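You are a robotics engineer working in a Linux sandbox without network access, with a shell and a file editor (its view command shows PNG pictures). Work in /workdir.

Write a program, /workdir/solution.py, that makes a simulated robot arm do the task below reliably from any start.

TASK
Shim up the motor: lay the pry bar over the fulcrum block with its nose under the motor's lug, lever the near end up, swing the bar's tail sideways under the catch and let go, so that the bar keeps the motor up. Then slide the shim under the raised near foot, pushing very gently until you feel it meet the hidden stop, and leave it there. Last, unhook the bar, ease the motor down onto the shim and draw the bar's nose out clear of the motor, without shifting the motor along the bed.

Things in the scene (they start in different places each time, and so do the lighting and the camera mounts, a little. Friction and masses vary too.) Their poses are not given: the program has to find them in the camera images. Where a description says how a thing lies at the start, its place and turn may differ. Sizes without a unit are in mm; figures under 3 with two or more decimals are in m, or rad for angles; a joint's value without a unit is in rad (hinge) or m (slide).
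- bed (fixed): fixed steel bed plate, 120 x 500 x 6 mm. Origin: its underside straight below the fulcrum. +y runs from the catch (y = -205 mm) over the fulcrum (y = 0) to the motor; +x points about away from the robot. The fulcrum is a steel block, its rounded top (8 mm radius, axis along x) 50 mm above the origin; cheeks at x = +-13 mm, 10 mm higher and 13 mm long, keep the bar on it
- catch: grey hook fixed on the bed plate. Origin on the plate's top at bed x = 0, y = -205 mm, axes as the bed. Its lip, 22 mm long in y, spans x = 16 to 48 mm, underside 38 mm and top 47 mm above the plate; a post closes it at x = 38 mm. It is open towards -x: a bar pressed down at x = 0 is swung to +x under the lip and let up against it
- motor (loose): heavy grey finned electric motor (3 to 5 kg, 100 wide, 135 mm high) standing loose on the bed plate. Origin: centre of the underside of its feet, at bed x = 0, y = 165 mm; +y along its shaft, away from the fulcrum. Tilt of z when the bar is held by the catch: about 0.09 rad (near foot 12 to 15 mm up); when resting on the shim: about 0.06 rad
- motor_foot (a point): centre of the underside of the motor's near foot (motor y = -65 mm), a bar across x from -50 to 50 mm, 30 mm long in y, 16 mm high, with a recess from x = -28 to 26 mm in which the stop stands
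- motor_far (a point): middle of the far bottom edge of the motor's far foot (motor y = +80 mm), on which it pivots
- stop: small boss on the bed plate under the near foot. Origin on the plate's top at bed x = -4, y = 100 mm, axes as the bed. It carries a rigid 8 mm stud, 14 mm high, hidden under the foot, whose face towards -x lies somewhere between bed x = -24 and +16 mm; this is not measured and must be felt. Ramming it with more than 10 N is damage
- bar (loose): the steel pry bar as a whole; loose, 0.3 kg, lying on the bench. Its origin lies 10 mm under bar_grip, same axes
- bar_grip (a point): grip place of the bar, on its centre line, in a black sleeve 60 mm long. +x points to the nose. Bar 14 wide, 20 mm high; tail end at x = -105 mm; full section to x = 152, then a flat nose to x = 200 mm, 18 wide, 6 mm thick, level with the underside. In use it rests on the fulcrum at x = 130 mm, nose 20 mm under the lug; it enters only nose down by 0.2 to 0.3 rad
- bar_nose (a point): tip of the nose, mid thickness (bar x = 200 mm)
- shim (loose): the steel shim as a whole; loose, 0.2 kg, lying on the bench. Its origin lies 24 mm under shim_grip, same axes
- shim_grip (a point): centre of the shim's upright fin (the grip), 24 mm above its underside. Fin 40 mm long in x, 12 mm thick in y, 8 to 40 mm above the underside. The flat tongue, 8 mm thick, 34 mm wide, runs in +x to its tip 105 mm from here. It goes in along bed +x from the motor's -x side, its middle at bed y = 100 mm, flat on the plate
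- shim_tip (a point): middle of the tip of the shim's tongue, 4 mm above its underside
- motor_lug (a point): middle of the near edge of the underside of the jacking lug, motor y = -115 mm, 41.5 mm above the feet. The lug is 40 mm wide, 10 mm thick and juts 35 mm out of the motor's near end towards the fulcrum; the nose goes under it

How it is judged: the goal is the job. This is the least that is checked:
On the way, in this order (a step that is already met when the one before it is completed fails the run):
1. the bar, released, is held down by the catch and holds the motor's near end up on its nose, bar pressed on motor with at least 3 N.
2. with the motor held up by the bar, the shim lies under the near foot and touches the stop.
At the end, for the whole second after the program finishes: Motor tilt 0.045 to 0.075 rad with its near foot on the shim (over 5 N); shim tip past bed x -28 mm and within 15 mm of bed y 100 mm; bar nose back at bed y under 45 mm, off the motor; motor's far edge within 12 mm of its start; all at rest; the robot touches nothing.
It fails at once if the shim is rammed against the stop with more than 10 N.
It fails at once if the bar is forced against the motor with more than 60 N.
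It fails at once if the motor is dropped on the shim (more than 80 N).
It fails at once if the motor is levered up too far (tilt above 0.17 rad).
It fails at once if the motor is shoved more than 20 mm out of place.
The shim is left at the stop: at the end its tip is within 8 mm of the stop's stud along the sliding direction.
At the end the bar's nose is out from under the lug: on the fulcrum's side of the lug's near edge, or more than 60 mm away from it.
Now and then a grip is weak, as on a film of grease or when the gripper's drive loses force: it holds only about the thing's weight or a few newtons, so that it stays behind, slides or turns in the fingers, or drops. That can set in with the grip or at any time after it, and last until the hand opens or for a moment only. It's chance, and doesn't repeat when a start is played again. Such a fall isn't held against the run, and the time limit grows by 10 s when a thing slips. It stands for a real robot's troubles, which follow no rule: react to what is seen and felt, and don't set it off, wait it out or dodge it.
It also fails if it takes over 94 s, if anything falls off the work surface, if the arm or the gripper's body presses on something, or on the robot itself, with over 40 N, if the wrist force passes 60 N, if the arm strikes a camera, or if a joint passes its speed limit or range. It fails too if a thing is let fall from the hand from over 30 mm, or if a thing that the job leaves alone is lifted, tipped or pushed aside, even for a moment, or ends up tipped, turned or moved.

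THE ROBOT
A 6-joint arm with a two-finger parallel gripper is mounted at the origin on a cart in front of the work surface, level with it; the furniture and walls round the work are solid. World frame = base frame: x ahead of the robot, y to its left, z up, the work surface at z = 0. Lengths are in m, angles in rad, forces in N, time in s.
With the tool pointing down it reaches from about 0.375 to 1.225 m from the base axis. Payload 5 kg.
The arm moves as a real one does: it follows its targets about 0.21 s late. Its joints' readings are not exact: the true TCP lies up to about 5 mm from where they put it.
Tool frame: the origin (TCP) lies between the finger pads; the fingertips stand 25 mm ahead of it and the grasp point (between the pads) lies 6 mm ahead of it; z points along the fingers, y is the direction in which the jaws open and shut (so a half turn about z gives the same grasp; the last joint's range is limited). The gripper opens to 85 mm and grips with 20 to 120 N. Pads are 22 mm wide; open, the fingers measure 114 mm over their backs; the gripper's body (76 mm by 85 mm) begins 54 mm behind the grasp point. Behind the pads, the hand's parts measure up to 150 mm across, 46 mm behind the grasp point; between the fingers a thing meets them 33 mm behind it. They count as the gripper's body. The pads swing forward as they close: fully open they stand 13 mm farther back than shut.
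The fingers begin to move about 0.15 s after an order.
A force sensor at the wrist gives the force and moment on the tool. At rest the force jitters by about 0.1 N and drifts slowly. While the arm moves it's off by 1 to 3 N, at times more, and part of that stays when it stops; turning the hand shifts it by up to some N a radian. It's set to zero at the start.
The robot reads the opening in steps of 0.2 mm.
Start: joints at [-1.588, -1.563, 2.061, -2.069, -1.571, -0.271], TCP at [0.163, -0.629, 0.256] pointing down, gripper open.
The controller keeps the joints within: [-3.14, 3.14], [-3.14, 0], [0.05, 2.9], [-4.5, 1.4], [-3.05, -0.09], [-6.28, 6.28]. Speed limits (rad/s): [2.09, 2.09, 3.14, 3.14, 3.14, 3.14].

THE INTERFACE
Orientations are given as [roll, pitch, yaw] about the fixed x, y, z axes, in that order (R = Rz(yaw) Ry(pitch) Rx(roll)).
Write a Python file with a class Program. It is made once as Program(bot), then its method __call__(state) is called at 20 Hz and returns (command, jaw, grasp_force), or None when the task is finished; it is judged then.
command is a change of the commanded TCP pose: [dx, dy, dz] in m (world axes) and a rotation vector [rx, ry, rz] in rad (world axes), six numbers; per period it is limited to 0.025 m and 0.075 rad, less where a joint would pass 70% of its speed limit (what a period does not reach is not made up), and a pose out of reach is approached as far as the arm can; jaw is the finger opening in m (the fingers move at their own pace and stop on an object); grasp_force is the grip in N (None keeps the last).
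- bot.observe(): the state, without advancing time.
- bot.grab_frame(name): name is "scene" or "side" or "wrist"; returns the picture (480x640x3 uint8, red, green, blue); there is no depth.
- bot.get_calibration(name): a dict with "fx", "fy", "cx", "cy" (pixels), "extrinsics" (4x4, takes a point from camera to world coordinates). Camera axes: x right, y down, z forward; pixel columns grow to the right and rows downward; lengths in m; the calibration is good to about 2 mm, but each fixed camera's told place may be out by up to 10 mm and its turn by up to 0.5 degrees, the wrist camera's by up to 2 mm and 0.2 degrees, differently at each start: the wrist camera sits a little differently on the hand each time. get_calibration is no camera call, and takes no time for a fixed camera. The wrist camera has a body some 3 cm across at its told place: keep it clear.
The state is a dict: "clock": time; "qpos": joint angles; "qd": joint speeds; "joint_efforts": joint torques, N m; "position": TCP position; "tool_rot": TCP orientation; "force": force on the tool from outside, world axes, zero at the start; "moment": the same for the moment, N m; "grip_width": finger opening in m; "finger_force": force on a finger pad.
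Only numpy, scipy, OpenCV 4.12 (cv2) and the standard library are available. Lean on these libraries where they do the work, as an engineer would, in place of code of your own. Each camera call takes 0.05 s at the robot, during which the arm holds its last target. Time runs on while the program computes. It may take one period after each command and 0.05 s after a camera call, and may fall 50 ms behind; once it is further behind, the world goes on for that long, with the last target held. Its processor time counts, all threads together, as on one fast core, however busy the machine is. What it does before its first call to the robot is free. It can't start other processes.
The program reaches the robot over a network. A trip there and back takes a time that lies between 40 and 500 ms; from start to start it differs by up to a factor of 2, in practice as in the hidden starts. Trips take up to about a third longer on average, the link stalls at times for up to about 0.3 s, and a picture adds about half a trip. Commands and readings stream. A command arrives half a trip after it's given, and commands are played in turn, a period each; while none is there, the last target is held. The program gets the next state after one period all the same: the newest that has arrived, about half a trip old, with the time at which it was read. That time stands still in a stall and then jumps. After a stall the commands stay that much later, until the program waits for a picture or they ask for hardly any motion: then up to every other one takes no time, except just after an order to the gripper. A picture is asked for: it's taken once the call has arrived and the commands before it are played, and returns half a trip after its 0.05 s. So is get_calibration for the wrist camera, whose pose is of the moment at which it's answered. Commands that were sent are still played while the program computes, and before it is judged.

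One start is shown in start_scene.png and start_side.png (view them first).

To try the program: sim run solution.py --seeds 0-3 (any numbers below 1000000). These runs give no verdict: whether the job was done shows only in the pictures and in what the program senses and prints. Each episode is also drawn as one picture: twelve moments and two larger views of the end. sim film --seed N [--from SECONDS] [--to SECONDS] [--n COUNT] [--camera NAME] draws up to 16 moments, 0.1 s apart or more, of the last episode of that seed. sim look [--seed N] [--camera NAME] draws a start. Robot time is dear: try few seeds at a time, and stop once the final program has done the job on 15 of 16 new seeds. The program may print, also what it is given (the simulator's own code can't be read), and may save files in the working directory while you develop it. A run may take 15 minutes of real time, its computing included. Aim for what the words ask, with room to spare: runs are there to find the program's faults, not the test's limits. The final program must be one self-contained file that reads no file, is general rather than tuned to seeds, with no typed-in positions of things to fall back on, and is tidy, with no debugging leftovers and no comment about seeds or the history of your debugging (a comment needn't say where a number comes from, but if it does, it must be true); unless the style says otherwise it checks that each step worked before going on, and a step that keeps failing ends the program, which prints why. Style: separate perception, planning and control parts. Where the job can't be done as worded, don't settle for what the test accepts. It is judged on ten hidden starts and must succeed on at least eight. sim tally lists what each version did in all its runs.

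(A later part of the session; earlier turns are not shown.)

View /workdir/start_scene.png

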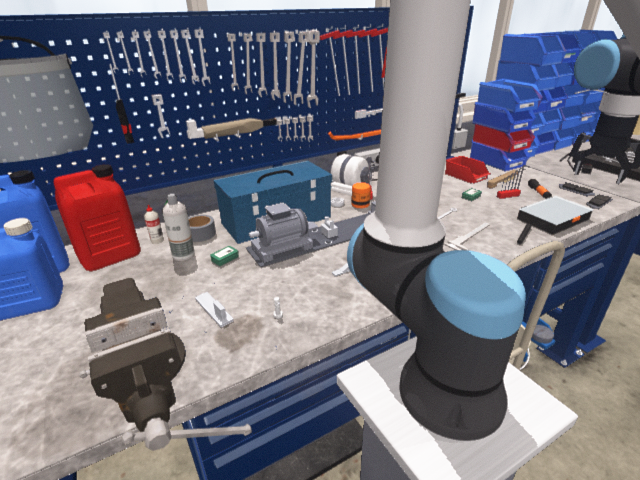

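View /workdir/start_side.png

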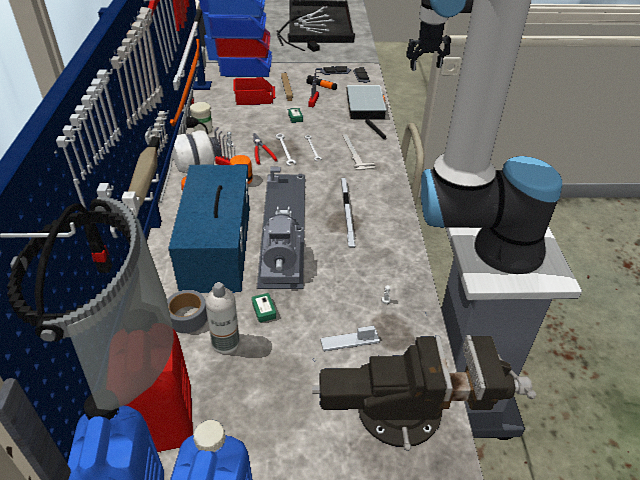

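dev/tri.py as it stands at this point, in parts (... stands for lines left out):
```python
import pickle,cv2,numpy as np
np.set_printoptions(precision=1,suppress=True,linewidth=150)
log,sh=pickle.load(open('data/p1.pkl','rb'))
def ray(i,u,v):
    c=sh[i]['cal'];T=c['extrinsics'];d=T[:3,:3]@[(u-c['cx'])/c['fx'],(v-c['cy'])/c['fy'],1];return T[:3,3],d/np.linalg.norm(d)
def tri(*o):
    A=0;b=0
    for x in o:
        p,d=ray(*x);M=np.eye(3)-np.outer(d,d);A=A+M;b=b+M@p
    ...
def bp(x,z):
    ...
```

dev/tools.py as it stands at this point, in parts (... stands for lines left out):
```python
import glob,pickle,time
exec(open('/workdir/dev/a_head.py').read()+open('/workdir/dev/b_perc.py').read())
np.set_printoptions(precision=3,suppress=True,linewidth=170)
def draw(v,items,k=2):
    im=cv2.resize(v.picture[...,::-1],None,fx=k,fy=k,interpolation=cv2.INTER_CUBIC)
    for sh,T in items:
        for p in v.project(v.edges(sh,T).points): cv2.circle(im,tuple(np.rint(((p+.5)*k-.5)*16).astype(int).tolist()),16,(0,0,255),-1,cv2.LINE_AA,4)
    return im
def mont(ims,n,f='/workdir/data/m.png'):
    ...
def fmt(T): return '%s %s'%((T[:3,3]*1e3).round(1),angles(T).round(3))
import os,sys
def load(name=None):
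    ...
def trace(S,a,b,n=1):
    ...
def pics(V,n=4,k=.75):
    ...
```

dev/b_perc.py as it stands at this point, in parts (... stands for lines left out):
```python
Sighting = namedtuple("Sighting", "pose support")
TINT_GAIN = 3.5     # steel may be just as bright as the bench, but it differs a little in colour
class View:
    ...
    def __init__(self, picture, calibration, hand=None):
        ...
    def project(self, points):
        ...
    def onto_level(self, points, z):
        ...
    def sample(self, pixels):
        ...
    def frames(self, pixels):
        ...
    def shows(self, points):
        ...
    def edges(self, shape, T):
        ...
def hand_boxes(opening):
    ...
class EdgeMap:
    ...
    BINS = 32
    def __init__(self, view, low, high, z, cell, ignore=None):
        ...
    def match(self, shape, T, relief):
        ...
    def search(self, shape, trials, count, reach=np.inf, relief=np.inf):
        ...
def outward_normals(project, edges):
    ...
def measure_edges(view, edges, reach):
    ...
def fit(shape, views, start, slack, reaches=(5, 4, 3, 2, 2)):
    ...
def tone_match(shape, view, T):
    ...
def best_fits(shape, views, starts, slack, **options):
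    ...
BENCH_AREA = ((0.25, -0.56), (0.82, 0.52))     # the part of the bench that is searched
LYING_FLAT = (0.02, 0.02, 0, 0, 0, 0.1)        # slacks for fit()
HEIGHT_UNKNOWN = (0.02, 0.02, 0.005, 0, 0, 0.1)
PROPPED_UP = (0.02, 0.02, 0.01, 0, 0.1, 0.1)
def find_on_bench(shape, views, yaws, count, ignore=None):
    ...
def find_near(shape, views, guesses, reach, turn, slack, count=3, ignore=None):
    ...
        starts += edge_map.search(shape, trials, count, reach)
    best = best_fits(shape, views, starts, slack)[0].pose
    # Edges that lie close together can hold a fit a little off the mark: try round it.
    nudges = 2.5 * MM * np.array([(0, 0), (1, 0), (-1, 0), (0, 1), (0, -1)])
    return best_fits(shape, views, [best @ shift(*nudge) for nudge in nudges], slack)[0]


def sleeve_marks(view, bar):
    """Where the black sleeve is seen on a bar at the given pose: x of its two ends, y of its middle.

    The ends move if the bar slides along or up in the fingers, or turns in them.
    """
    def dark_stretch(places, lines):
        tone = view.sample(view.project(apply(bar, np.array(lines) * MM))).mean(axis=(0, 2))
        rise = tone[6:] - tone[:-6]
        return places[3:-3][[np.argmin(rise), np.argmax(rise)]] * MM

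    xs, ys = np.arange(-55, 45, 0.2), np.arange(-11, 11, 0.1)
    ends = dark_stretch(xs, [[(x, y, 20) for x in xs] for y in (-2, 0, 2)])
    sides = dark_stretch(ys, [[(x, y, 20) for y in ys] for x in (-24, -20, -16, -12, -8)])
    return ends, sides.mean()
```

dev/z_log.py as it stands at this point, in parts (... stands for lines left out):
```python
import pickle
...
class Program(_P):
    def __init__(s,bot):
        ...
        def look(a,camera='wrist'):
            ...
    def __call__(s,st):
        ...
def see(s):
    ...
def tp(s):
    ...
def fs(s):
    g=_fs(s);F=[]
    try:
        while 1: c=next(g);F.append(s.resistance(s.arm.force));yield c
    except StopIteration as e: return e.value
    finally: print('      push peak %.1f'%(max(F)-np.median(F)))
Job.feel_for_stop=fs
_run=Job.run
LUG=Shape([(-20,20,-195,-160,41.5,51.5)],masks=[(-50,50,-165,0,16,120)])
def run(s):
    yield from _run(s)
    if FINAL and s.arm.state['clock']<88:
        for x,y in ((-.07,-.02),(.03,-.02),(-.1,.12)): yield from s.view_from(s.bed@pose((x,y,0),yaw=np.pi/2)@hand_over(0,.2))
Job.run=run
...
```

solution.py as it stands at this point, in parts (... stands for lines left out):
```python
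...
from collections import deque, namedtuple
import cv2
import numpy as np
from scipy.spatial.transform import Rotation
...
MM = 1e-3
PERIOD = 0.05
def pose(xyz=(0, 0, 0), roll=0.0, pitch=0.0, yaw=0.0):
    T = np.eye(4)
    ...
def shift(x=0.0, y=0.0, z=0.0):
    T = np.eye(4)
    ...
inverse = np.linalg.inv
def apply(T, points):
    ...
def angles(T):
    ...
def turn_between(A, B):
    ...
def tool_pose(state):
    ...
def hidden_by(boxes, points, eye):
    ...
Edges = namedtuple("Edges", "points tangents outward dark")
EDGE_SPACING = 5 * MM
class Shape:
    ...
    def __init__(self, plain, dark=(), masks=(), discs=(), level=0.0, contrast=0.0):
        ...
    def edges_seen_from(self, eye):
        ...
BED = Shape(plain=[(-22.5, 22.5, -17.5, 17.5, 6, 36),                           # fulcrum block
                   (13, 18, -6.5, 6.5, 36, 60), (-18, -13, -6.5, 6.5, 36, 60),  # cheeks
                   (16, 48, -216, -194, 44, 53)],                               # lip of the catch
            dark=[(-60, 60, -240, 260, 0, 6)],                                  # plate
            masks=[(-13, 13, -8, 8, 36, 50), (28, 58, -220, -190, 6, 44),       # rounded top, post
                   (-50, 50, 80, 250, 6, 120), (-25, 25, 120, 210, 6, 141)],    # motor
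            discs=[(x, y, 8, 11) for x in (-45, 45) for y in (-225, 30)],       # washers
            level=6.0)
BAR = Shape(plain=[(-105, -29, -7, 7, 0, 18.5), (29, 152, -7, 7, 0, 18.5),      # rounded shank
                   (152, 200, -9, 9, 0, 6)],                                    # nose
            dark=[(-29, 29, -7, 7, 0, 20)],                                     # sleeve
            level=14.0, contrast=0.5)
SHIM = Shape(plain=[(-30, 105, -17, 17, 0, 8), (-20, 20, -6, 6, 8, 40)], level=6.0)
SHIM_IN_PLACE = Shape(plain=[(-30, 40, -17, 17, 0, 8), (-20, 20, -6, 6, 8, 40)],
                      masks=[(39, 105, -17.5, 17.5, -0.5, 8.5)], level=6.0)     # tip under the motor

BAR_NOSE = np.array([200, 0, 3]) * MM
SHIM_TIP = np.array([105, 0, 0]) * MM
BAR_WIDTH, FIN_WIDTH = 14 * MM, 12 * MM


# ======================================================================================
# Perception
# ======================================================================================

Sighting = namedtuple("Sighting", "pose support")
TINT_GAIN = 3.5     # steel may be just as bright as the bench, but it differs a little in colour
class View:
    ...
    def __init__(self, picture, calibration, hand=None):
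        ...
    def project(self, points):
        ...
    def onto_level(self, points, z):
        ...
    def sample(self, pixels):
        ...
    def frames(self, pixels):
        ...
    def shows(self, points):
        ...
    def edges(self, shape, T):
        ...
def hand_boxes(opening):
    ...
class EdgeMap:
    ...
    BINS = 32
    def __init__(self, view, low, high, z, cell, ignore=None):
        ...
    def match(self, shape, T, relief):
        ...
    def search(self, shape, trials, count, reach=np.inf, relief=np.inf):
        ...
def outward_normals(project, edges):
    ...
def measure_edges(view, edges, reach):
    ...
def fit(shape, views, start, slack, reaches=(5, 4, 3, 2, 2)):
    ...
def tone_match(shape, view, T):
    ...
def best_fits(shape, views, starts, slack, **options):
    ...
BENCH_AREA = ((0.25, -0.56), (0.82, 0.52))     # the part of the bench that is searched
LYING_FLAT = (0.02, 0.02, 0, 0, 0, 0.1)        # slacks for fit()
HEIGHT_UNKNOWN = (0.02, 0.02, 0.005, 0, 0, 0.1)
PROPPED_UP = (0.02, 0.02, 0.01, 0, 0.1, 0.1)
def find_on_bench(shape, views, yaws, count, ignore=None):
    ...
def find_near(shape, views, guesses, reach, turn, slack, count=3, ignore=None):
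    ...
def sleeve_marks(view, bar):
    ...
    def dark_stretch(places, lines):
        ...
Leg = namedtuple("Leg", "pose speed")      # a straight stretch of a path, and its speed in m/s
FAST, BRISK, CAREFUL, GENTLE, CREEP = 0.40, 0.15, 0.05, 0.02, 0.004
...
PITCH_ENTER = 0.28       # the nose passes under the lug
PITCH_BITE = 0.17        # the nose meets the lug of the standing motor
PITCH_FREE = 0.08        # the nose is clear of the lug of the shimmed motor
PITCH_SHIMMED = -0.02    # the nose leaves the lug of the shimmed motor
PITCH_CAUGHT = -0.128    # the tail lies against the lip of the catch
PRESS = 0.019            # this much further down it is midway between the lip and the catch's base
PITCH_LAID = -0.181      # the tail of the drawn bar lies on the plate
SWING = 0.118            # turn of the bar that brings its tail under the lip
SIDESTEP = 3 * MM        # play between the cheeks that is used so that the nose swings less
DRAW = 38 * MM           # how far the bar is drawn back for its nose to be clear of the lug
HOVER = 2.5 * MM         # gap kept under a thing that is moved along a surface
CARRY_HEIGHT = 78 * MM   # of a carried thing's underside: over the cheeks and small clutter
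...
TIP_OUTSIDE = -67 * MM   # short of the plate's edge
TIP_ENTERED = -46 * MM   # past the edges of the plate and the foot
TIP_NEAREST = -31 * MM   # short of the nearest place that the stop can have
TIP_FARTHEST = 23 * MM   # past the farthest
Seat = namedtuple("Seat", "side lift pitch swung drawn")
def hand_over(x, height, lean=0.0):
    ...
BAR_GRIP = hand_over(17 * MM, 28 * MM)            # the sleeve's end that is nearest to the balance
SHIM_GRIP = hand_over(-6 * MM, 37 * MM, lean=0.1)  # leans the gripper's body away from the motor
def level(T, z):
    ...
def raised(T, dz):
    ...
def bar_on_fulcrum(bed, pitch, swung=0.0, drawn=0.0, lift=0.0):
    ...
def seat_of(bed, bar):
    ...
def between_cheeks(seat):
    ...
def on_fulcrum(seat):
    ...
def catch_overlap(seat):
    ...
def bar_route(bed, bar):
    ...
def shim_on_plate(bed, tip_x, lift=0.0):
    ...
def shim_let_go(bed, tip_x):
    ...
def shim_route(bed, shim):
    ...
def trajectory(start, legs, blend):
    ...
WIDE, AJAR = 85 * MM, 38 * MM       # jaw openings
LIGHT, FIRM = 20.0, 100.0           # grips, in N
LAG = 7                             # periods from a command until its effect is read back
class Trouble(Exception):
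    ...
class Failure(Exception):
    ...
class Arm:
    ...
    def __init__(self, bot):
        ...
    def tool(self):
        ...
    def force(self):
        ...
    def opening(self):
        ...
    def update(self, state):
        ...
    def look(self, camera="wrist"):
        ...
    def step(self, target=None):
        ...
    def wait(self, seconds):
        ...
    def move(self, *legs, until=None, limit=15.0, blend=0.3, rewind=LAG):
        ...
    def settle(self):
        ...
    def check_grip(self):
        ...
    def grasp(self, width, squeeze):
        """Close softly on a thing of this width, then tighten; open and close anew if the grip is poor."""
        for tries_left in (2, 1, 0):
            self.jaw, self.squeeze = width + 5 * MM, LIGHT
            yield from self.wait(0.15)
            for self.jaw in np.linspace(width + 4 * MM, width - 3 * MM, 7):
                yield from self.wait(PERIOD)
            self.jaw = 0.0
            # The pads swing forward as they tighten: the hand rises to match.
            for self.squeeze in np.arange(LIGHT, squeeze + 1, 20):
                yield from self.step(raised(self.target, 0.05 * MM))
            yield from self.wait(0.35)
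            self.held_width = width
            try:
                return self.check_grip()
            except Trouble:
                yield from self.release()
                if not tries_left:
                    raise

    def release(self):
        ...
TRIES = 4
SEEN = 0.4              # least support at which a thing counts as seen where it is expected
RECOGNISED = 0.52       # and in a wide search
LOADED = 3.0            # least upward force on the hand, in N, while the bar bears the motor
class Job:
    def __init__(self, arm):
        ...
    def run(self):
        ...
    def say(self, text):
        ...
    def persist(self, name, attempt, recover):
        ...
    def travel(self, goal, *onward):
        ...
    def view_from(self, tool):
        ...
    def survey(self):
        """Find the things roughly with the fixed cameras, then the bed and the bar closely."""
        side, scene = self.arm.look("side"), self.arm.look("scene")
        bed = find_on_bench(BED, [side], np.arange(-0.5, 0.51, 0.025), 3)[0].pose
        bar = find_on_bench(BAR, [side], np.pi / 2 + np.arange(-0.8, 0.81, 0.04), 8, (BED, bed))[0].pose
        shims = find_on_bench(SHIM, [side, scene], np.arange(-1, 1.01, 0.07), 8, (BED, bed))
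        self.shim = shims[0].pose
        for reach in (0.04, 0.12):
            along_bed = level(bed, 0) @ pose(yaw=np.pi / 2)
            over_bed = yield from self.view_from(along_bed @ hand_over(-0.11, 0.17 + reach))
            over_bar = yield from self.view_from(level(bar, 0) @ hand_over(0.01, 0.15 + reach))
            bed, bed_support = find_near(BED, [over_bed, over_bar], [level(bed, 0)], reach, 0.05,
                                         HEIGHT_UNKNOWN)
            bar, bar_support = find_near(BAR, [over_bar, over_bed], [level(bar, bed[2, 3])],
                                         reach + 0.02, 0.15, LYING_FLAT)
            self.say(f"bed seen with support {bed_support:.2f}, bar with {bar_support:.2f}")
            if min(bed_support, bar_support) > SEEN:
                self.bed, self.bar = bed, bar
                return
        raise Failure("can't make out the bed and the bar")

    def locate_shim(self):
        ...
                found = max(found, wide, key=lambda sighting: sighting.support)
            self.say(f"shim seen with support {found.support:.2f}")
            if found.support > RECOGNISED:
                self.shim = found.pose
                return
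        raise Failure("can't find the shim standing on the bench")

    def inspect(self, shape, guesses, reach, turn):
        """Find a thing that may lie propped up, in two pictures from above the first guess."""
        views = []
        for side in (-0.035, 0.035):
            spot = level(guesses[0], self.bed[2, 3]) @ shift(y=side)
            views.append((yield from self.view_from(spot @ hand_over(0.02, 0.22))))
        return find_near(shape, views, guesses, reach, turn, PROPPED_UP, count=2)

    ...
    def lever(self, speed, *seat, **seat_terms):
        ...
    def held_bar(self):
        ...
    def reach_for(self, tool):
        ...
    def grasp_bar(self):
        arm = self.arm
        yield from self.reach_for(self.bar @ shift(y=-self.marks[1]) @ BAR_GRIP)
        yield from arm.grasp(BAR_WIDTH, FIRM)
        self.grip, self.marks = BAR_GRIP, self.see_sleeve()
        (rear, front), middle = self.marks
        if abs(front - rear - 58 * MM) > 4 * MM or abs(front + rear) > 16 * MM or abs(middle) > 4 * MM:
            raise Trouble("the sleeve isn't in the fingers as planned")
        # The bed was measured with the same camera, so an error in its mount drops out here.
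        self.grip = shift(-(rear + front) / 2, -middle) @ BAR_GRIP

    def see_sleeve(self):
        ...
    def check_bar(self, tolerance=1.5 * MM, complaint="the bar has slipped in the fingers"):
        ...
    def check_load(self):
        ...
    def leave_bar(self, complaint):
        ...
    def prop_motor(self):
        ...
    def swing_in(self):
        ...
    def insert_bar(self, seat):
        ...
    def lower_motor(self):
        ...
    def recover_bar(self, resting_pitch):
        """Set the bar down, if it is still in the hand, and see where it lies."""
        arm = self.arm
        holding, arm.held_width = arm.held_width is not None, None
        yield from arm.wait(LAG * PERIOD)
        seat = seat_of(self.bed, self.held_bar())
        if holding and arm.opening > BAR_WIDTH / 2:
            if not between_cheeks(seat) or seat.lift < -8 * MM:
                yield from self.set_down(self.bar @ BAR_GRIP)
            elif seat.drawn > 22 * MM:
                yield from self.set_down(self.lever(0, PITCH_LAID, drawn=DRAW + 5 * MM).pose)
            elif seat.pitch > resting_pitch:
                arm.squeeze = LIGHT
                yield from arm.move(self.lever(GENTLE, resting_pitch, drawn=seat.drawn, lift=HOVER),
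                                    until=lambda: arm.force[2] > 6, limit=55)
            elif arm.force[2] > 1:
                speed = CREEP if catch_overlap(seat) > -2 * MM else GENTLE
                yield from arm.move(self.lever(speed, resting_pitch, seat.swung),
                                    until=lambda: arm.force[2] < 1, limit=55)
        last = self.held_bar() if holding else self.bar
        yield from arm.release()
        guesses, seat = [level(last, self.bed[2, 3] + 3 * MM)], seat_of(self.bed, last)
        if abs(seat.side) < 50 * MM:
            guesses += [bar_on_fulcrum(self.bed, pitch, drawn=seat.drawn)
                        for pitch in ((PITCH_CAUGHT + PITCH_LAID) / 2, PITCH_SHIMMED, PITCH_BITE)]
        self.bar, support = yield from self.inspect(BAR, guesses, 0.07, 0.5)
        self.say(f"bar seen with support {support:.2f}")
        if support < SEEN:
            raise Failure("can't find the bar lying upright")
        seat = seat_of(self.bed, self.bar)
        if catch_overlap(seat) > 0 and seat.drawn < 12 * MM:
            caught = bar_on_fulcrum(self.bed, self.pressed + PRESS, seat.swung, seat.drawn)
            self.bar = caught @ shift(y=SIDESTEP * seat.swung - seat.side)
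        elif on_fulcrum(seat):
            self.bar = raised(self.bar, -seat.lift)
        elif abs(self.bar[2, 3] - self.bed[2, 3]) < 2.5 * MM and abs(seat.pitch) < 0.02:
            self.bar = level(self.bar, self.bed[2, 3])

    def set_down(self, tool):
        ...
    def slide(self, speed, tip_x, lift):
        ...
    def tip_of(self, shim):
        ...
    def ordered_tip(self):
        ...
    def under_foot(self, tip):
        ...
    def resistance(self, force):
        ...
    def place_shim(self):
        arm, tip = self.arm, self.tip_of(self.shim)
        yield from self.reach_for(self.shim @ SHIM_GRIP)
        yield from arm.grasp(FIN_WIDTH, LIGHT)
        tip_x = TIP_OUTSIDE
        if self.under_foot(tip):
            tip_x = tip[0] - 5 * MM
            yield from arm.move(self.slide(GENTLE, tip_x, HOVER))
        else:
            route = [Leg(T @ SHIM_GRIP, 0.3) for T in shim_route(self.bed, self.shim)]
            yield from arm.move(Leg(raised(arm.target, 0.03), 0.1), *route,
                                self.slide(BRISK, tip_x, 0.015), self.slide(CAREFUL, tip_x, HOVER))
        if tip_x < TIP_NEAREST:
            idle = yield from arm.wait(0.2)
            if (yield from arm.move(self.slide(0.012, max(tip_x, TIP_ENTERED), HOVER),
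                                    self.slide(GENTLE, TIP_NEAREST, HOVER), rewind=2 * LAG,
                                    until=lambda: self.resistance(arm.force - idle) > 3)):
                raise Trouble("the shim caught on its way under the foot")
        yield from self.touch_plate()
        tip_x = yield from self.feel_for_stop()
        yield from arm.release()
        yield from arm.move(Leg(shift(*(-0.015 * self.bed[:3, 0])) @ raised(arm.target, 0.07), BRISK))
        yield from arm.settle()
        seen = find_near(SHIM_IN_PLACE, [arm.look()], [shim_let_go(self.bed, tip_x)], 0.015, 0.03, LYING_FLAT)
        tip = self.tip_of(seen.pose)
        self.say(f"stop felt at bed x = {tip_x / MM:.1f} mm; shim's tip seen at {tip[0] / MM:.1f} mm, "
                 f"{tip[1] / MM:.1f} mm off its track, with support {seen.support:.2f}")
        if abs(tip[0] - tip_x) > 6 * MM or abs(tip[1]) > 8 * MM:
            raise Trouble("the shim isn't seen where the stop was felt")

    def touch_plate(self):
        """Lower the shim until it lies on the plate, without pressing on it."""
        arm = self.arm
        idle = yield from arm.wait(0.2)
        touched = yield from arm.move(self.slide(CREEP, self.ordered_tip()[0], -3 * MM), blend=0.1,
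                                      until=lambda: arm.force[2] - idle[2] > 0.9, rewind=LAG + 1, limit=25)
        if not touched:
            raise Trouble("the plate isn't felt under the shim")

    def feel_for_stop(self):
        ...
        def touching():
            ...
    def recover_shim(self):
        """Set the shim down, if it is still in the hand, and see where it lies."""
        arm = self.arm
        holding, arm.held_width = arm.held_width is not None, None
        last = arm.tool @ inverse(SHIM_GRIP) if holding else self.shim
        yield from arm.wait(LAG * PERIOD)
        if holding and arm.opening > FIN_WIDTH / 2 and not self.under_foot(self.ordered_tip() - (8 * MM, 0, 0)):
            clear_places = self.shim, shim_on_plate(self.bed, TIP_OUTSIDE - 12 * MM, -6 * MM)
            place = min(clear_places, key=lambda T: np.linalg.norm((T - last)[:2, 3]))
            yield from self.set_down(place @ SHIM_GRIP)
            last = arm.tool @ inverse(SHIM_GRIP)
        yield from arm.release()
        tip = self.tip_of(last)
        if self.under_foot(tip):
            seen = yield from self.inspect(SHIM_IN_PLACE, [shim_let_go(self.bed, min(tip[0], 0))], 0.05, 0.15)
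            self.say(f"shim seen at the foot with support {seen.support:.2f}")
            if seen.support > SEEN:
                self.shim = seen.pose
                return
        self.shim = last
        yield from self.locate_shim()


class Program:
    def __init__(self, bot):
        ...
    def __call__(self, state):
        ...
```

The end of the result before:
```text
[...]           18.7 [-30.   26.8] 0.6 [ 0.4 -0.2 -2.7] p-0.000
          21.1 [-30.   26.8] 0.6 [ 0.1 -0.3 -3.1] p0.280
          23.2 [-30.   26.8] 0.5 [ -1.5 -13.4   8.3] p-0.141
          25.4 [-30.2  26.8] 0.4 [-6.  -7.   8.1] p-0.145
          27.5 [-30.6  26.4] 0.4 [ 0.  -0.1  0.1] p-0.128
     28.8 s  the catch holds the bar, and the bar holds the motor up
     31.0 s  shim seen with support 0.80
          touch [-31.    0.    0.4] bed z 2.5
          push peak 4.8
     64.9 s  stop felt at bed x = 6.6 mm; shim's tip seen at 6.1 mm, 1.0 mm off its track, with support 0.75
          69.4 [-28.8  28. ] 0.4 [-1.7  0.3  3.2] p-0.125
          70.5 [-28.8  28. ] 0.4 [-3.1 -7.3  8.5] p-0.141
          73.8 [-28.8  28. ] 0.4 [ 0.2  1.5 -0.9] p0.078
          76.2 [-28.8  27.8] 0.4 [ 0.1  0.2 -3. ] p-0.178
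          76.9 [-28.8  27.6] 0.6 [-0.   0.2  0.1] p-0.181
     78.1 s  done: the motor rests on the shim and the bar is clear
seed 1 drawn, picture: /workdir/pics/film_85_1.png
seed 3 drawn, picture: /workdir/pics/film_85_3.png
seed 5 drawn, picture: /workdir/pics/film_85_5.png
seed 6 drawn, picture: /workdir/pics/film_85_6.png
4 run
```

```bash
cd /workdir; cat >> dev/t3.py <<'E'
MOT=Shape([(-20,20,-195,-160,41.5,51.5),(-50,50,-160,0,16,24)],masks=[(-45,45,-158,-5,28,120)])
def endstate(V):
    bed=bedof(V);W=V[-3:];out=[]
    b2=fit(BED,W,bed,HEIGHT_UNKNOWN).pose
    for views,b,tilts in((V[2:3],bed,[0]),(W,b2,[0,.03,.06,.09])):
        r=max((fit(MOT,views,b@pose((0,.245+dy,.006),roll=-t,yaw=w),(.001,.005,0,.03 if len(tilts)>1 else 0,0,.03)) for t in tilts for dy in(-.004,0,.004) for w in (-.02,0,.02)),key=lambda s:s.support)
        out.append('%s %.2f'%(fmt(inverse(b)@r.pose),r.support))
    return out,r.pose
E
python3 -c "
exec(open('dev/t3.py').read())
S,V=load('5805577');trace(S,28.8,31,2)
ims=[]
for n in ('5805577','5623885','5893129','5640703'):
    S,V=load(n);o,m=endstate(V);print(*o)
ims=[draw(v,[(MOT,m)],1) for v in V[-3:]]
bed=bedof(V);g=level(V[3].hand[0]@inverse(hand_over(.01,.19)),bed[2,3]);r=find_near(BAR,V[3:1:-1],[g],.06,.15,LYING_FLAT);print(fmt(g),fmt(r.pose),r.support)
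print([round(best_fits(BAR,V[3:1:-1],[r.pose@shift(x*MM)],LYING_FLAT)[0].support,2) for x in range(-4,20,4)])
ims+=[draw(v,[(BAR,r.pose)],1) for v in V[2:5]];mont(ims,3)
"; cp data/log_5640703.pkl data/log_baroff.pkl
```

View /workdir/data/m.png

```text
28.82 [429.92  47.74  48.15] [ 0.12 -0.01 -0.75] p0.100 F [-2.2 -0.   1.2] M [-0.04  0.44  0.01] 11.5 20.5
28.94 [429.96  47.74  47.64] [ 0.07 -0.01 -0.24] p0.100 F [-2.  -0.   1.1] M [-0.04  0.39 -0.  ] 11.5 20.4
29.03 [429.98  47.73  47.49] [ 0.06 -0.01 -0.09] p0.100 F [-2.  -0.   1.3] M [-0.03  0.45 -0.  ] 11.5 20.5
29.12 [429.96  47.73  47.42] [ 0.37  0.03 -0.02] p0.100 F [-2.4 -0.   1.6] M [-0.07  0.5   0.  ] 11.5 20.5
29.23 [429.98  47.73  47.4 ] [1.05 0.12 0.01] p0.100 F [-3.1 -0.   2.3] M [-0.08  0.63 -0.01] 11.5 20.6
29.33 [430.08  47.74  47.39] [2.04 0.25 0.01] p0.100 F [-3.1 -0.4  2.5] M [-0.07  0.63 -0.  ] 11.5 20.7
29.43 [430.42  47.78  47.39] [2.89 0.35 0.01] p0.100 F [-3.1 -0.1  2.7] M [-0.06  0.66  0.01] 11.5 20.7
29.53 [431.1   47.86  47.39] [3.41 0.42 0.01] p0.100 F [-3.1 -0.3  2.8] M [-0.06  0.68  0.02] 11.5 20.7
29.63 [432.05  47.97  47.39] [3.65 0.45 0.01] p0.100 F [-2.8 -0.4  2.7] M [-0.05  0.64  0.01] 11.5 20.7
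29.73 [433.14  48.12  47.39] [3.75 0.46 0.01] p0.100 F [-3.2  0.   2.8] M [-0.05  0.65  0.02] 11.5 20.7
29.83 [433.91  48.22  47.25] [-3.87 -0.49  0.16] p0.099 F [-19.1  -2.   19. ] M [-0.52  4.62  0.02] 11.5 23.3
29.93 [434.37  48.26  47.06] [-4.33 -0.54  0.34] p0.098 F [-16.6  -3.2  14.2] M [-0.84  4.21 -0.04] 11.5 22.8
30.02 [433.21  48.14  47.34] [-3.17 -0.41  0.06] p0.100 F [-0.2  0.  -1.6] M [-0.02  0.25 -0.02] 11.5 20.3
30.14 [431.22  47.93  47.32] [-1.18 -0.2   0.09] p0.100 F [-0.5  0.2 -1.6] M [-0.02  0.26 -0.01] 11.5 20.3
30.23 [430.55  47.84  47.32] [-0.51 -0.12  0.08] p0.100 F [-0.3  0.2 -1.7] M [-0.02  0.25 -0.01] 11.5 20.3
30.33 [430.16  47.79  47.33] [-0.12 -0.07  0.08] p0.100 F [-0.4  0.3 -1.7] M [-0.03  0.26 -0.01] 11.5 20.3
30.43 [430.02  47.78  47.33] [ 0.02 -0.05  0.08] p0.100 F [-0.2  0.3 -1.7] M [-0.01  0.24 -0.  ] 11.5 20.3
30.53 [429.96  47.77  47.32] [-1.17 -0.19  0.08] p0.100 F [-0.3  0.4 -1.8] M [-0.02  0.25 -0.02] 11.5 20.3
30.62 [429.95  47.76  47.33] [-5.12 -0.68 -0.22] p0.100 F [-0.2  0.4 -1.7] M [-0.01  0.23  0.01] 11.5 20.3
30.73 [429.58  47.7   47.34] [-8.72 -1.1  -1.2 ] p0.100 F [-0.2  0.6 -1.8] M [-0.01  0.22 -0.01] 11.5 20.3
30.83 [427.74  47.46  47.25] [-9.61 -1.2  -2.75] p0.100 F [-0.2 -0.2 -1.4] M [-0.    0.17  0.  ] 11.5 20.3
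30.93 [424.92  47.05  46.95] [-6.8  -0.79 -4.14] p0.100 F [3.  0.6 3.6] M [ 0.25 -0.86  0.01] 11.5 21.0
[ -0.  247.2   6. ] [0. 0. 0.] 0.59 [  1.7 244.3   6. ] [-0.043 -0.     0.011] 0.50
[ -0.  248.2   6. ] [ 0. -0. -0.] 0.90 [  1.8 247.9   6. ] [-0.034 -0.     0.009] 0.47
[  0.1 247.4   6. ] [ 0.     0.    -0.002] 0.61 [  1.9 248.1   6. ] [-0.031 -0.     0.007] 0.52
[ -0.1 247.8   6. ] [ 0.    -0.     0.001] 0.65 [  2.2 247.7   6. ] [-0.035 -0.     0.006] 0.54
[ 424.6 -245.8    2.5] [0.    0.    1.446] [ 422.9 -263.4    2.5] [0.    0.    1.448] 0.604937981527476
[0.59, 0.59, 0.6, 0.59, 0.68, 0.67]
```

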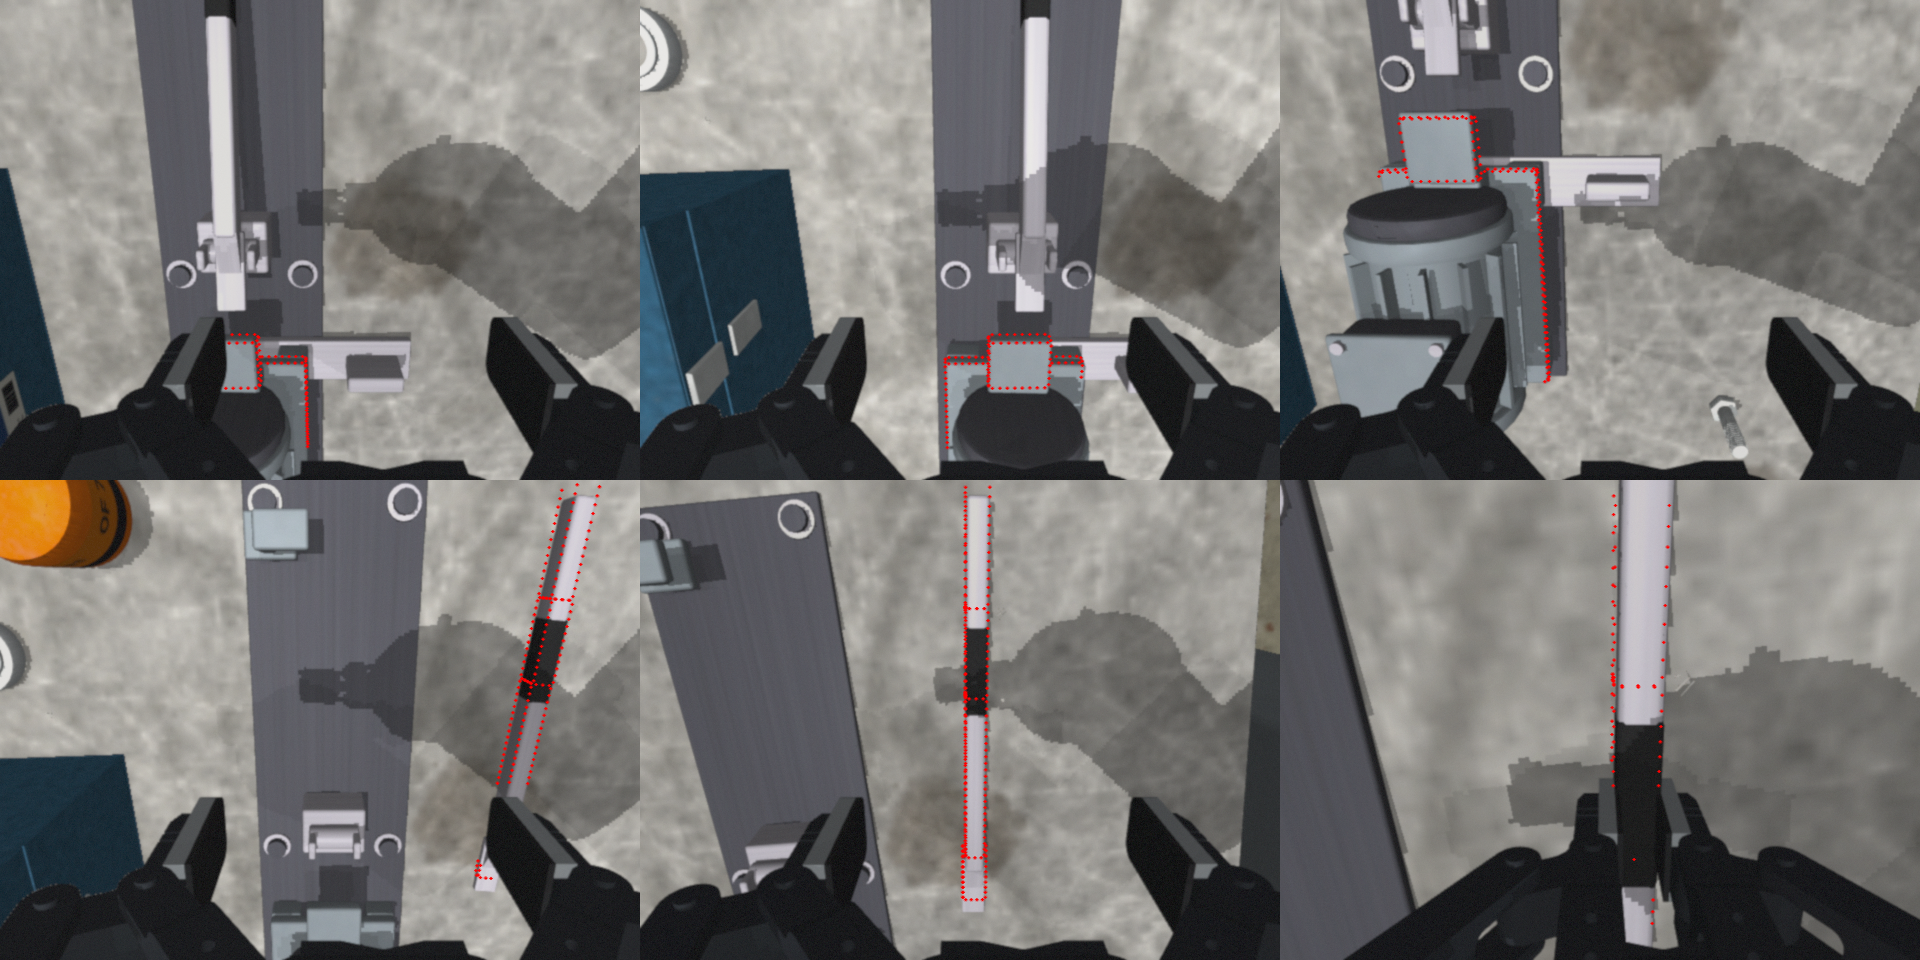

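```bash
cd /workdir; cat >> dev/t3.py <<'E'
LUG=Shape([(-19.5,19.5,0,30,9.9,10)],masks=[(-20,20,29,40,9,11)])
def lug(views,b):
    r=max((fit(LUG,views,b@pose((0,.05+dy,.0475+dz)),(.005,.005,.02,0,0,.02)) for dz in (0,.004,.008,.012,.016) for dy in(-.002,.002,.005)),key=lambda s:s.support)
    return '%s %.2f'%(fmt(inverse(b)@r.pose),r.support)
def endstate(V):
    bed=bedof(V);W=V[-3:];return lug(W,fit(BED,W,bed,HEIGHT_UNKNOWN).pose)
E
python3 -c "
exec(open('dev/t3.py').read())
log,sh=pickle.load(open('data/p1.pkl','rb'));W=[View(s['im'],s['cal'],(tool_pose(s['st']),.085)) for s in sh[2:7]]
b=fit(BED,W,pose((.606,-.151,.0004),yaw=-.137),HEIGHT_UNKNOWN).pose;print('rest',lug(W,b),lug(W[:2],b))
for n in ('5805577','5623885','5893129','5640703'):
    S,V=load(n);print(endstate(V))
S,V=load('5805577');trace(S,25.6,28.8,2)
S,V=load('5623885');trace(S,7,9.3,3)
"; sim film --seed 6 --from 77 --to 78 --n 1 --camera scene
```

```text
rest [-0.4 50.  47.3] [ 0.    -0.     0.003] 0.86 [-0.5 50.5 46.7] [ 0. -0.  0.] 0.80
[ 2.3 51.2 57.2] [-0.     0.    -0.001] 0.62
[ 1.9 51.2 50.1] [-0.     0.     0.011] 0.54
[ 1.6 51.5 57.6] [-0.    0.    0.01] 0.66
[ 1.8 51.3 57.8] [-0.     0.     0.002] 0.68
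25.63 [508.31 302.92  38.98] [-0.05 -0.06 -0.03] p0.100 F [-0.3  1.2  0.3] M [0.34 0.13 0.06] 11.7 19.9
25.73 [508.3  302.91  38.99] [-0.04 -0.06 -0.03] p0.100 F [-0.1  1.2  0.1] M [0.35 0.13 0.06] 11.7 19.8
25.83 [508.31 302.91  38.99] [-0.05 -0.06  2.46] p0.100 F [-0.1  1.2 -0.1] M [0.36 0.08 0.05] 11.7 19.8
25.93 [508.29 302.9   39.01] [-0.03 -0.04  8.28] p0.100 F [-0.1  1.  -0.8] M [0.24 0.14 0.05] 11.7 19.6
26.04 [508.12 302.82  39.86] [ 0.14  0.04 16.59] p0.100 F [-0.1  0.2 -1.7] M [0.09 0.2  0.01] 11.7 19.4
26.13 [508.09 302.8   42.56] [ 0.17  0.06 28.9 ] p0.100 F [-0.6 -0.  -2.3] M [0.06 0.21 0.01] 11.7 19.4
26.23 [508.09 302.79  48.23] [-1.82 -0.22 42.88] p0.099 F [ 0.2 -0.  -2.5] M [0.06 0.2  0.01] 11.7 19.5
26.33 [508.12 302.79  57.78] [-13.25  -1.83  50.14] p0.099 F [ 0.   0.6 -2.7] M [ 0.06  0.2  -0.01] 11.5 19.5
26.43 [507.78 302.79  70.72] [-34.22  -4.85  45.69] p0.099 F [-0.   0.3 -3. ] M [0.08 0.09 0.02] 11.5 20.1
26.53 [503.33 302.17  88.59] [-58.99  -8.38  28.32] p0.100 F [-0.2 -0.2 -2.5] M [0.1 0.1 0. ] 11.5 20.1
26.63 [491.69 300.56 102.92] [-74.98 -12.56  13.98] p0.100 F [ 1.3  0.2 -0.9] M [0.1  0.04 0.01] 11.5 20.1
26.73 [471.74 297.77 111.49] [-72.25 -23.54   5.42] p0.100 F [-1.1 -0.   0.1] M [0.08 0.15 0.  ] 11.5 20.1
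26.80 [455.25 295.23 114.36] [-61.85 -43.29   2.54] p0.100 F [-1.7  0.1 -0.8] M [0.11 0.29 0.  ] 11.5 20.1
26.80 [455.25 295.23 114.36] [-61.85 -43.29   2.54] p0.100 F [-1.7  0.1 -0.8] M [0.11 0.29 0.  ] 11.5 20.1
27.03 [409.81 279.4  116.85] [-15.29 -41.81   0.06] p0.099 F [-1.9  1.6 -1.3] M [0.04 0.5  0.01] 11.5 20.1
27.13 [402.03 271.15 117.03] [ -3.84 -63.33  -0.12] p0.099 F [-0.8  0.1 -1.5] M [0.03 0.39 0.  ] 11.5 20.1
27.24 [397.17 257.9  116.97] [  4.7  -79.85  -0.06] p0.099 F [-1.4  2.4 -1.1] M [0.21 0.44 0.01] 11.5 20.1
27.33 [396.79 240.53 116.99] [  8.75 -92.25  -0.09] p0.099 F [-0.6  1.4 -1.9] M [0.14 0.39 0.01] 11.5 20.1
27.43 [398.61 218.07 117.01] [ 10.6  -99.57  -0.11] p0.099 F [-0.6  0.7 -1.7] M [0.05 0.35 0.  ] 11.5 20.1
27.52 [401.7  190.62 117.01] [  11.19 -101.9    -0.11] p0.099 F [-0.1 -0.7 -1.3] M [0.   0.33 0.  ] 11.5 20.1
27.64 [405.81 156.98 116.97] [ 10.64 -92.26  -2.87] p0.099 F [ 0.5 -0.1 -3.4] M [-0.02  0.33 -0.  ] 11.5 20.1
27.73 [409.23 130.08 116.99] [ 10.57 -79.32 -10.59] p0.099 F [-0.9 -0.3 -3. ] M [-0.05  0.3  -0.02] 11.5 20.1
27.83 [412.77 101.72 116.36] [ 10.18 -54.87 -22.55] p0.099 F [-0.6 -0.4 -0.4] M [-0.15  0.3  -0.01] 11.5 20.1
27.93 [416.13  77.92 113.51] [  9.89 -30.69 -34.38] p0.100 F [-0.4 -1.3 -0.7] M [-0.24  0.3  -0.02] 11.5 20.1
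28.04 [419.5   60.62 106.29] [  8.88 -13.1  -39.62] p0.100 F [-0.1 -0.9 -1.2] M [-0.25  0.29 -0.02] 11.5 20.1
28.13 [422.26  53.11  96.61] [  7.46  -5.42 -39.16] p0.100 F [ 0.4  0.3 -0.8] M [-0.17  0.3  -0.01] 11.5 20.1
28.23 [425.06  49.57  84.17] [  4.97  -1.84 -32.36] p0.100 F [-0.1 -0.4 -1.7] M [-0.09  0.3   0.01] 11.5 20.1
28.33 [427.3   48.29  72.29] [  2.73  -0.56 -23.49] p0.100 F [ 0.3 -0.5 -2.3] M [-0.06  0.3  -0.  ] 11.5 20.1
28.43 [428.78  47.92  62.59] [  1.26  -0.19 -15.14] p0.100 F [-2.4 -0.6  0.9] M [-0.02  0.5   0.01] 11.5 20.6
28.53 [429.48  47.78  55.79] [ 0.56 -0.05 -8.39] p0.100 F [-1.9 -0.1  1.9] M [-0.03  0.48  0.01] 11.5 20.5
28.62 [429.73  47.75  51.77] [ 0.3  -0.03 -4.37] p0.100 F [-2.5 -0.4  0.8] M [-0.03  0.46  0.01] 11.5 20.5
28.73 [429.85  47.75  49.13] [ 0.18 -0.02 -1.73] p0.100 F [-2.4  0.   1. ] M [-0.03  0.43  0.  ] 11.5 20.4
7.06 [ 437.66 -153.26   28.94] [-0.   -0.   -0.01] p0.000 F [-0.  -0.   0.1] M [0.   0.02 0.01] 17.5 0.0
7.21 [ 437.76 -153.3    28.98] [-0.1   0.04  0.09] p-0.000 F [4.2 0.6 0.8] M [ 0.08 -0.92 -0.01] 14.1 1.0
7.32 [ 437.79 -153.34   29.11] [-0.13  0.08  0.06] p-0.000 F [-7.6  6.2 17.4] M [ 1.82  2.27 -0.03] 12.6 58.7
7.50 [ 437.78 -153.34   29.21] [-0.12  0.08 -0.03] p-0.000 F [-1.4  1.1  5.2] M [ 0.35  0.37 -0.02] 12.0 78.9
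7.65 [ 437.67 -153.26   29.13] [-0.    0.    0.05] p-0.000 F [ 0.5 -0.7 -1.8] M [-0.13 -0.17 -0.02] 13.4 24.4
7.80 [ 437.65 -153.25   29.14] [ 0.01 -0.01  0.04] p0.000 F [ 0.6 -0.7 -1.9] M [-0.11 -0.17 -0.03] 13.4 24.1
7.96 [ 437.65 -153.25   29.15] [ 0.01 -0.02  0.03] p0.000 F [ 0.6 -0.7 -1.9] M [-0.11 -0.18 -0.02] 13.4 24.1
8.11 [ 437.66 -153.26   29.17] [ 0.   -0.01  0.01] p0.000 F [ 0.1 -0.2  0.1] M [ 0.   -0.   -0.01] 28.0 0.0
8.26 [ 437.66 -153.26   29.17] [-0. -0.  0.] p0.000 F [-0.2 -0.1  0. ] M [ 0.01  0.   -0.  ] 38.0 0.0
8.39 [ 437.66 -153.26   29.18] [-0.  0.  0.] p-0.000 F [-0.  -0.2 -0. ] M [-0.    0.    0.01] 38.0 0.0
8.55 [ 437.67 -153.26   29.18] [-0. -0. -0.] p0.000 F [-0.  -0.3 -0.2] M [-0. -0. -0.] 32.2 0.0
8.69 [ 437.66 -153.26   29.17] [-0.   -0.01  0.05] p0.000 F [-0.  -0.1 -0.1] M [0.01 0.   0.  ] 18.1 0.0
8.86 [ 437.66 -153.26   29.17] [-0.  -0.   0.2] p0.000 F [ 0.1 -0.3 -0.1] M [ 0.01 -0.01  0.  ] 13.9 0.1
9.01 [ 437.68 -153.28   29.34] [-0.02  0.02  0.09] p-0.000 F [-10.    8.   30.6] M [ 2.38  3.03 -0.02] 12.0 78.9
9.15 [ 437.7  -153.29   29.47] [-0.04  0.02 -0.05] p-0.000 F [-5.4  3.6 13.2] M [ 1.06  1.54 -0.01] 11.5 97.8
9.30 [ 437.69 -153.28   29.5 ] [-0.03  0.02  1.18] p-0.000 F [-3.4  2.3  8.4] M [ 0.66  0.96 -0.01] 11.5 97.8
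picture: /workdir/pics/part_1_6.png
```

```bash
cd /workdir; python3 - <<'E'
exec(open('/workdir/dev/ed.py').read())
s=open('dev/b_perc.py').read();s=s[:s.index('def sleeve_marks')]+'''def sleeve_marks(view, bar, span=(-60, 48)):
    """Where the black sleeve is seen on a bar at the given pose: x of its two ends, y of its middle.

    The ends move if the bar slides along or up in the fingers, or turns in them.
    """
    def dark_stretch(places, lines, length, play):
        tone = view.sample(view.project(apply(bar, np.array(lines) * MM))).mean(axis=(0, 2))
        rise, places = tone[6:] - tone[:-6], places[3:-3]
        score = (rise[None] - rise[:, None]) * (np.abs(places[None] - places[:, None] - length) < play)
        return places[list(np.unravel_index(np.argmax(score), score.shape))] * MM

    xs, ys = np.arange(*span, 0.25), np.arange(-12, 12, 0.1)
    ends = dark_stretch(xs, [[(x, y, 20) for x in xs] for y in (-2, 0, 2)], SLEEVE_LENGTH / MM, 8)
    stations = ends[0] / MM + np.array([5, 9, 13, 17, 21])
    sides = dark_stretch(ys, [[(x, y, 20) for y in ys] for x in stations], BAR_WIDTH / MM, 2)
    return ends, sides.mean()


def find_bar_near(views, guesses, reach, turn, slack):
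    """As find_near, but the bar's long edges don't fix it lengthwise: its sleeve does."""
    bar = find_near(BAR, views, guesses, reach, turn, slack, count=2).pose
    for _ in range(2):
        ends, _ = sleeve_marks(views[0], bar, span=(-100, 100))
        bar, support = best_fits(BAR, views, [bar @ shift(ends.mean())], slack)[0]
    return Sighting(bar, support)
''';open('dev/b_perc.py','w').write(s)
ed('a_head','BAR_WIDTH, FIN_WIDTH = 14 * MM, 12 * MM','BAR_WIDTH, FIN_WIDTH = 14 * MM, 12 * MM\nSLEEVE_LENGTH = 57.5 * MM      # as it shows in the pictures')
ed('d_ctrl','''            for self.jaw in np.linspace(width + 4 * MM, width - 3 * MM, 7):
                yield from self.wait(PERIOD)
            self.jaw = 0.0
            # The pads swing forward as they tighten: the hand rises to match.
            for self.squeeze in np.arange(LIGHT, squeeze + 1, 20):
                yield from self.step(raised(self.target, 0.05 * MM))
''','''            orders = [(width + gap * MM, LIGHT) for gap in range(4, -3, -1)]
            orders += [(0.0, force) for force in np.arange(LIGHT, squeeze + 1, 20)]
            for self.jaw, self.squeeze in orders:
                # The pads swing forward as they tighten: the hand rises to match.
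                yield from self.step(raised(self.target, 0.04 * MM * (self.jaw <= width)))
''')
ed('e_job','''find_near(BAR, [over_bar, over_bed], [level(bar, bed[2, 3])],
                                         reach''','''find_bar_near([over_bar, over_bed], [level(bar, bed[2, 3])],
                                             reach''',
'''    def inspect(self, shape, guesses, reach, turn):
        """Find a thing that may lie propped up, in two pictures from above the first guess."""''','''    def stereo_views(self, thing):
        """Two pictures from above a thing, which show its height as well as its place."""''',
"level(guesses[0], self","level(thing, self","return find_near(shape, views, guesses, reach, turn, PROPPED_UP, count=2)","return views",
"self.bar, support = yield from self.inspect(BAR, guesses, 0.07, 0.5)","views = yield from self.stereo_views(last)\n        self.bar, support = find_bar_near(views, guesses, 0.07, 0.5, PROPPED_UP)",
"            seen = yield from self.inspect(SHIM_IN_PLACE, [shim_let_go(self.bed, min(tip[0], 0))], 0.05, 0.15)","""            guess = shim_let_go(self.bed, min(tip[0], 0))
            views = yield from self.stereo_views(guess)
            seen = find_near(SHIM_IN_PLACE, views, [guess], 0.05, 0.15, PROPPED_UP)""",
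"front - rear - 58 * MM","front - rear - SLEEVE_LENGTH",
'''        yield from arm.grasp(FIN_WIDTH, LIGHT)
''','''        empty = yield from arm.wait(0.1)
        yield from arm.grasp(FIN_WIDTH, LIGHT)
''','''            idle = yield from arm.wait(0.2)
            if (yield''','''            idle = yield from arm.wait(0.2)
            if idle[2] > empty[2]:
                raise Trouble("the shim doesn't hang free: it has turned or sunk in the fingers")
            if (yield''')
s=open('dev/z_log.py').read();s=s[:s.index('_run=Job.run')]+'''_run=Job.run;_sv=Job.survey
def extra(s):
    for x,y in ((-.09,.12),(.04,.12),(0,.04)): yield from s.view_from(s.bed@pose((x,y,0),yaw=np.pi/2)@hand_over(0,.21))
def run(s):
    yield from _run(s)
    if FINAL: yield from extra(s)
def sv(s):
    yield from _sv(s)
    if FINAL: yield from extra(s)
Job.run=run;Job.survey=sv
FINAL=True
''';open('dev/z_log.py','w').write(s)
E
bash dev/mk; sim run dev/logged.py --seeds 3,7 | grep -v '^      .*p-\?0'; python3 -c "
exec(open('dev/t3.py').read())
S,V=load('5623885');pics(V[4:7]+V[-3:],3,1)"
```

View /workdir/data/m.png

```text
seed 3: ran (83.03 s, 0.88 s of it while the program computed)
  peaks (forces smoothed over 0.04 s; joint_speed as a share of its limit): {'wrist_N': 20.91, 'joint_speed': 0.57}
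  printed:
    log 5623885
      4.8 s  bed seen with support 0.74, bar with 0.67
     25.4 s  the catch holds the bar, and the bar holds the motor up
     27.8 s  shim seen with support 0.65
          touch [-31.    0.    0.2] bed z 1.0
          push peak 4.4
     63.9 s  stop felt at bed x = 12.4 mm; shim's tip seen at 14.8 mm, 0.8 mm off its track, with support 0.56
     77.3 s  done: the motor rests on the shim and the bar is clear
seed 7: ran (84.1 s, 1.43 s of it while the program computed)
  peaks (forces smoothed over 0.04 s; joint_speed as a share of its limit): {'wrist_N': 26.86, 'joint_speed': 0.53}
  printed:
    log 5636844
      4.7 s  bed seen with support 0.81, bar with 0.68
     17.7 s  trouble in propping the motor up: the grip has lost its force
     22.2 s  bar seen with support 0.70
     33.8 s  the catch holds the bar, and the bar holds the motor up
     36.3 s  shim seen with support 0.69
          touch [-31.    0.    0.6] bed z 1.1
          push peak 4.1
     65.6 s  stop felt at bed x = -2.9 mm; shim's tip seen at -2.9 mm, 0.7 mm off its track, with support 0.68
     78.5 s  done: the motor rests on the shim and the bar is clear
seed 3 drawn, picture: /workdir/pics/film_87_3.png
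seed 7 drawn, picture: /workdir/pics/film_87_7.png
2 run
```

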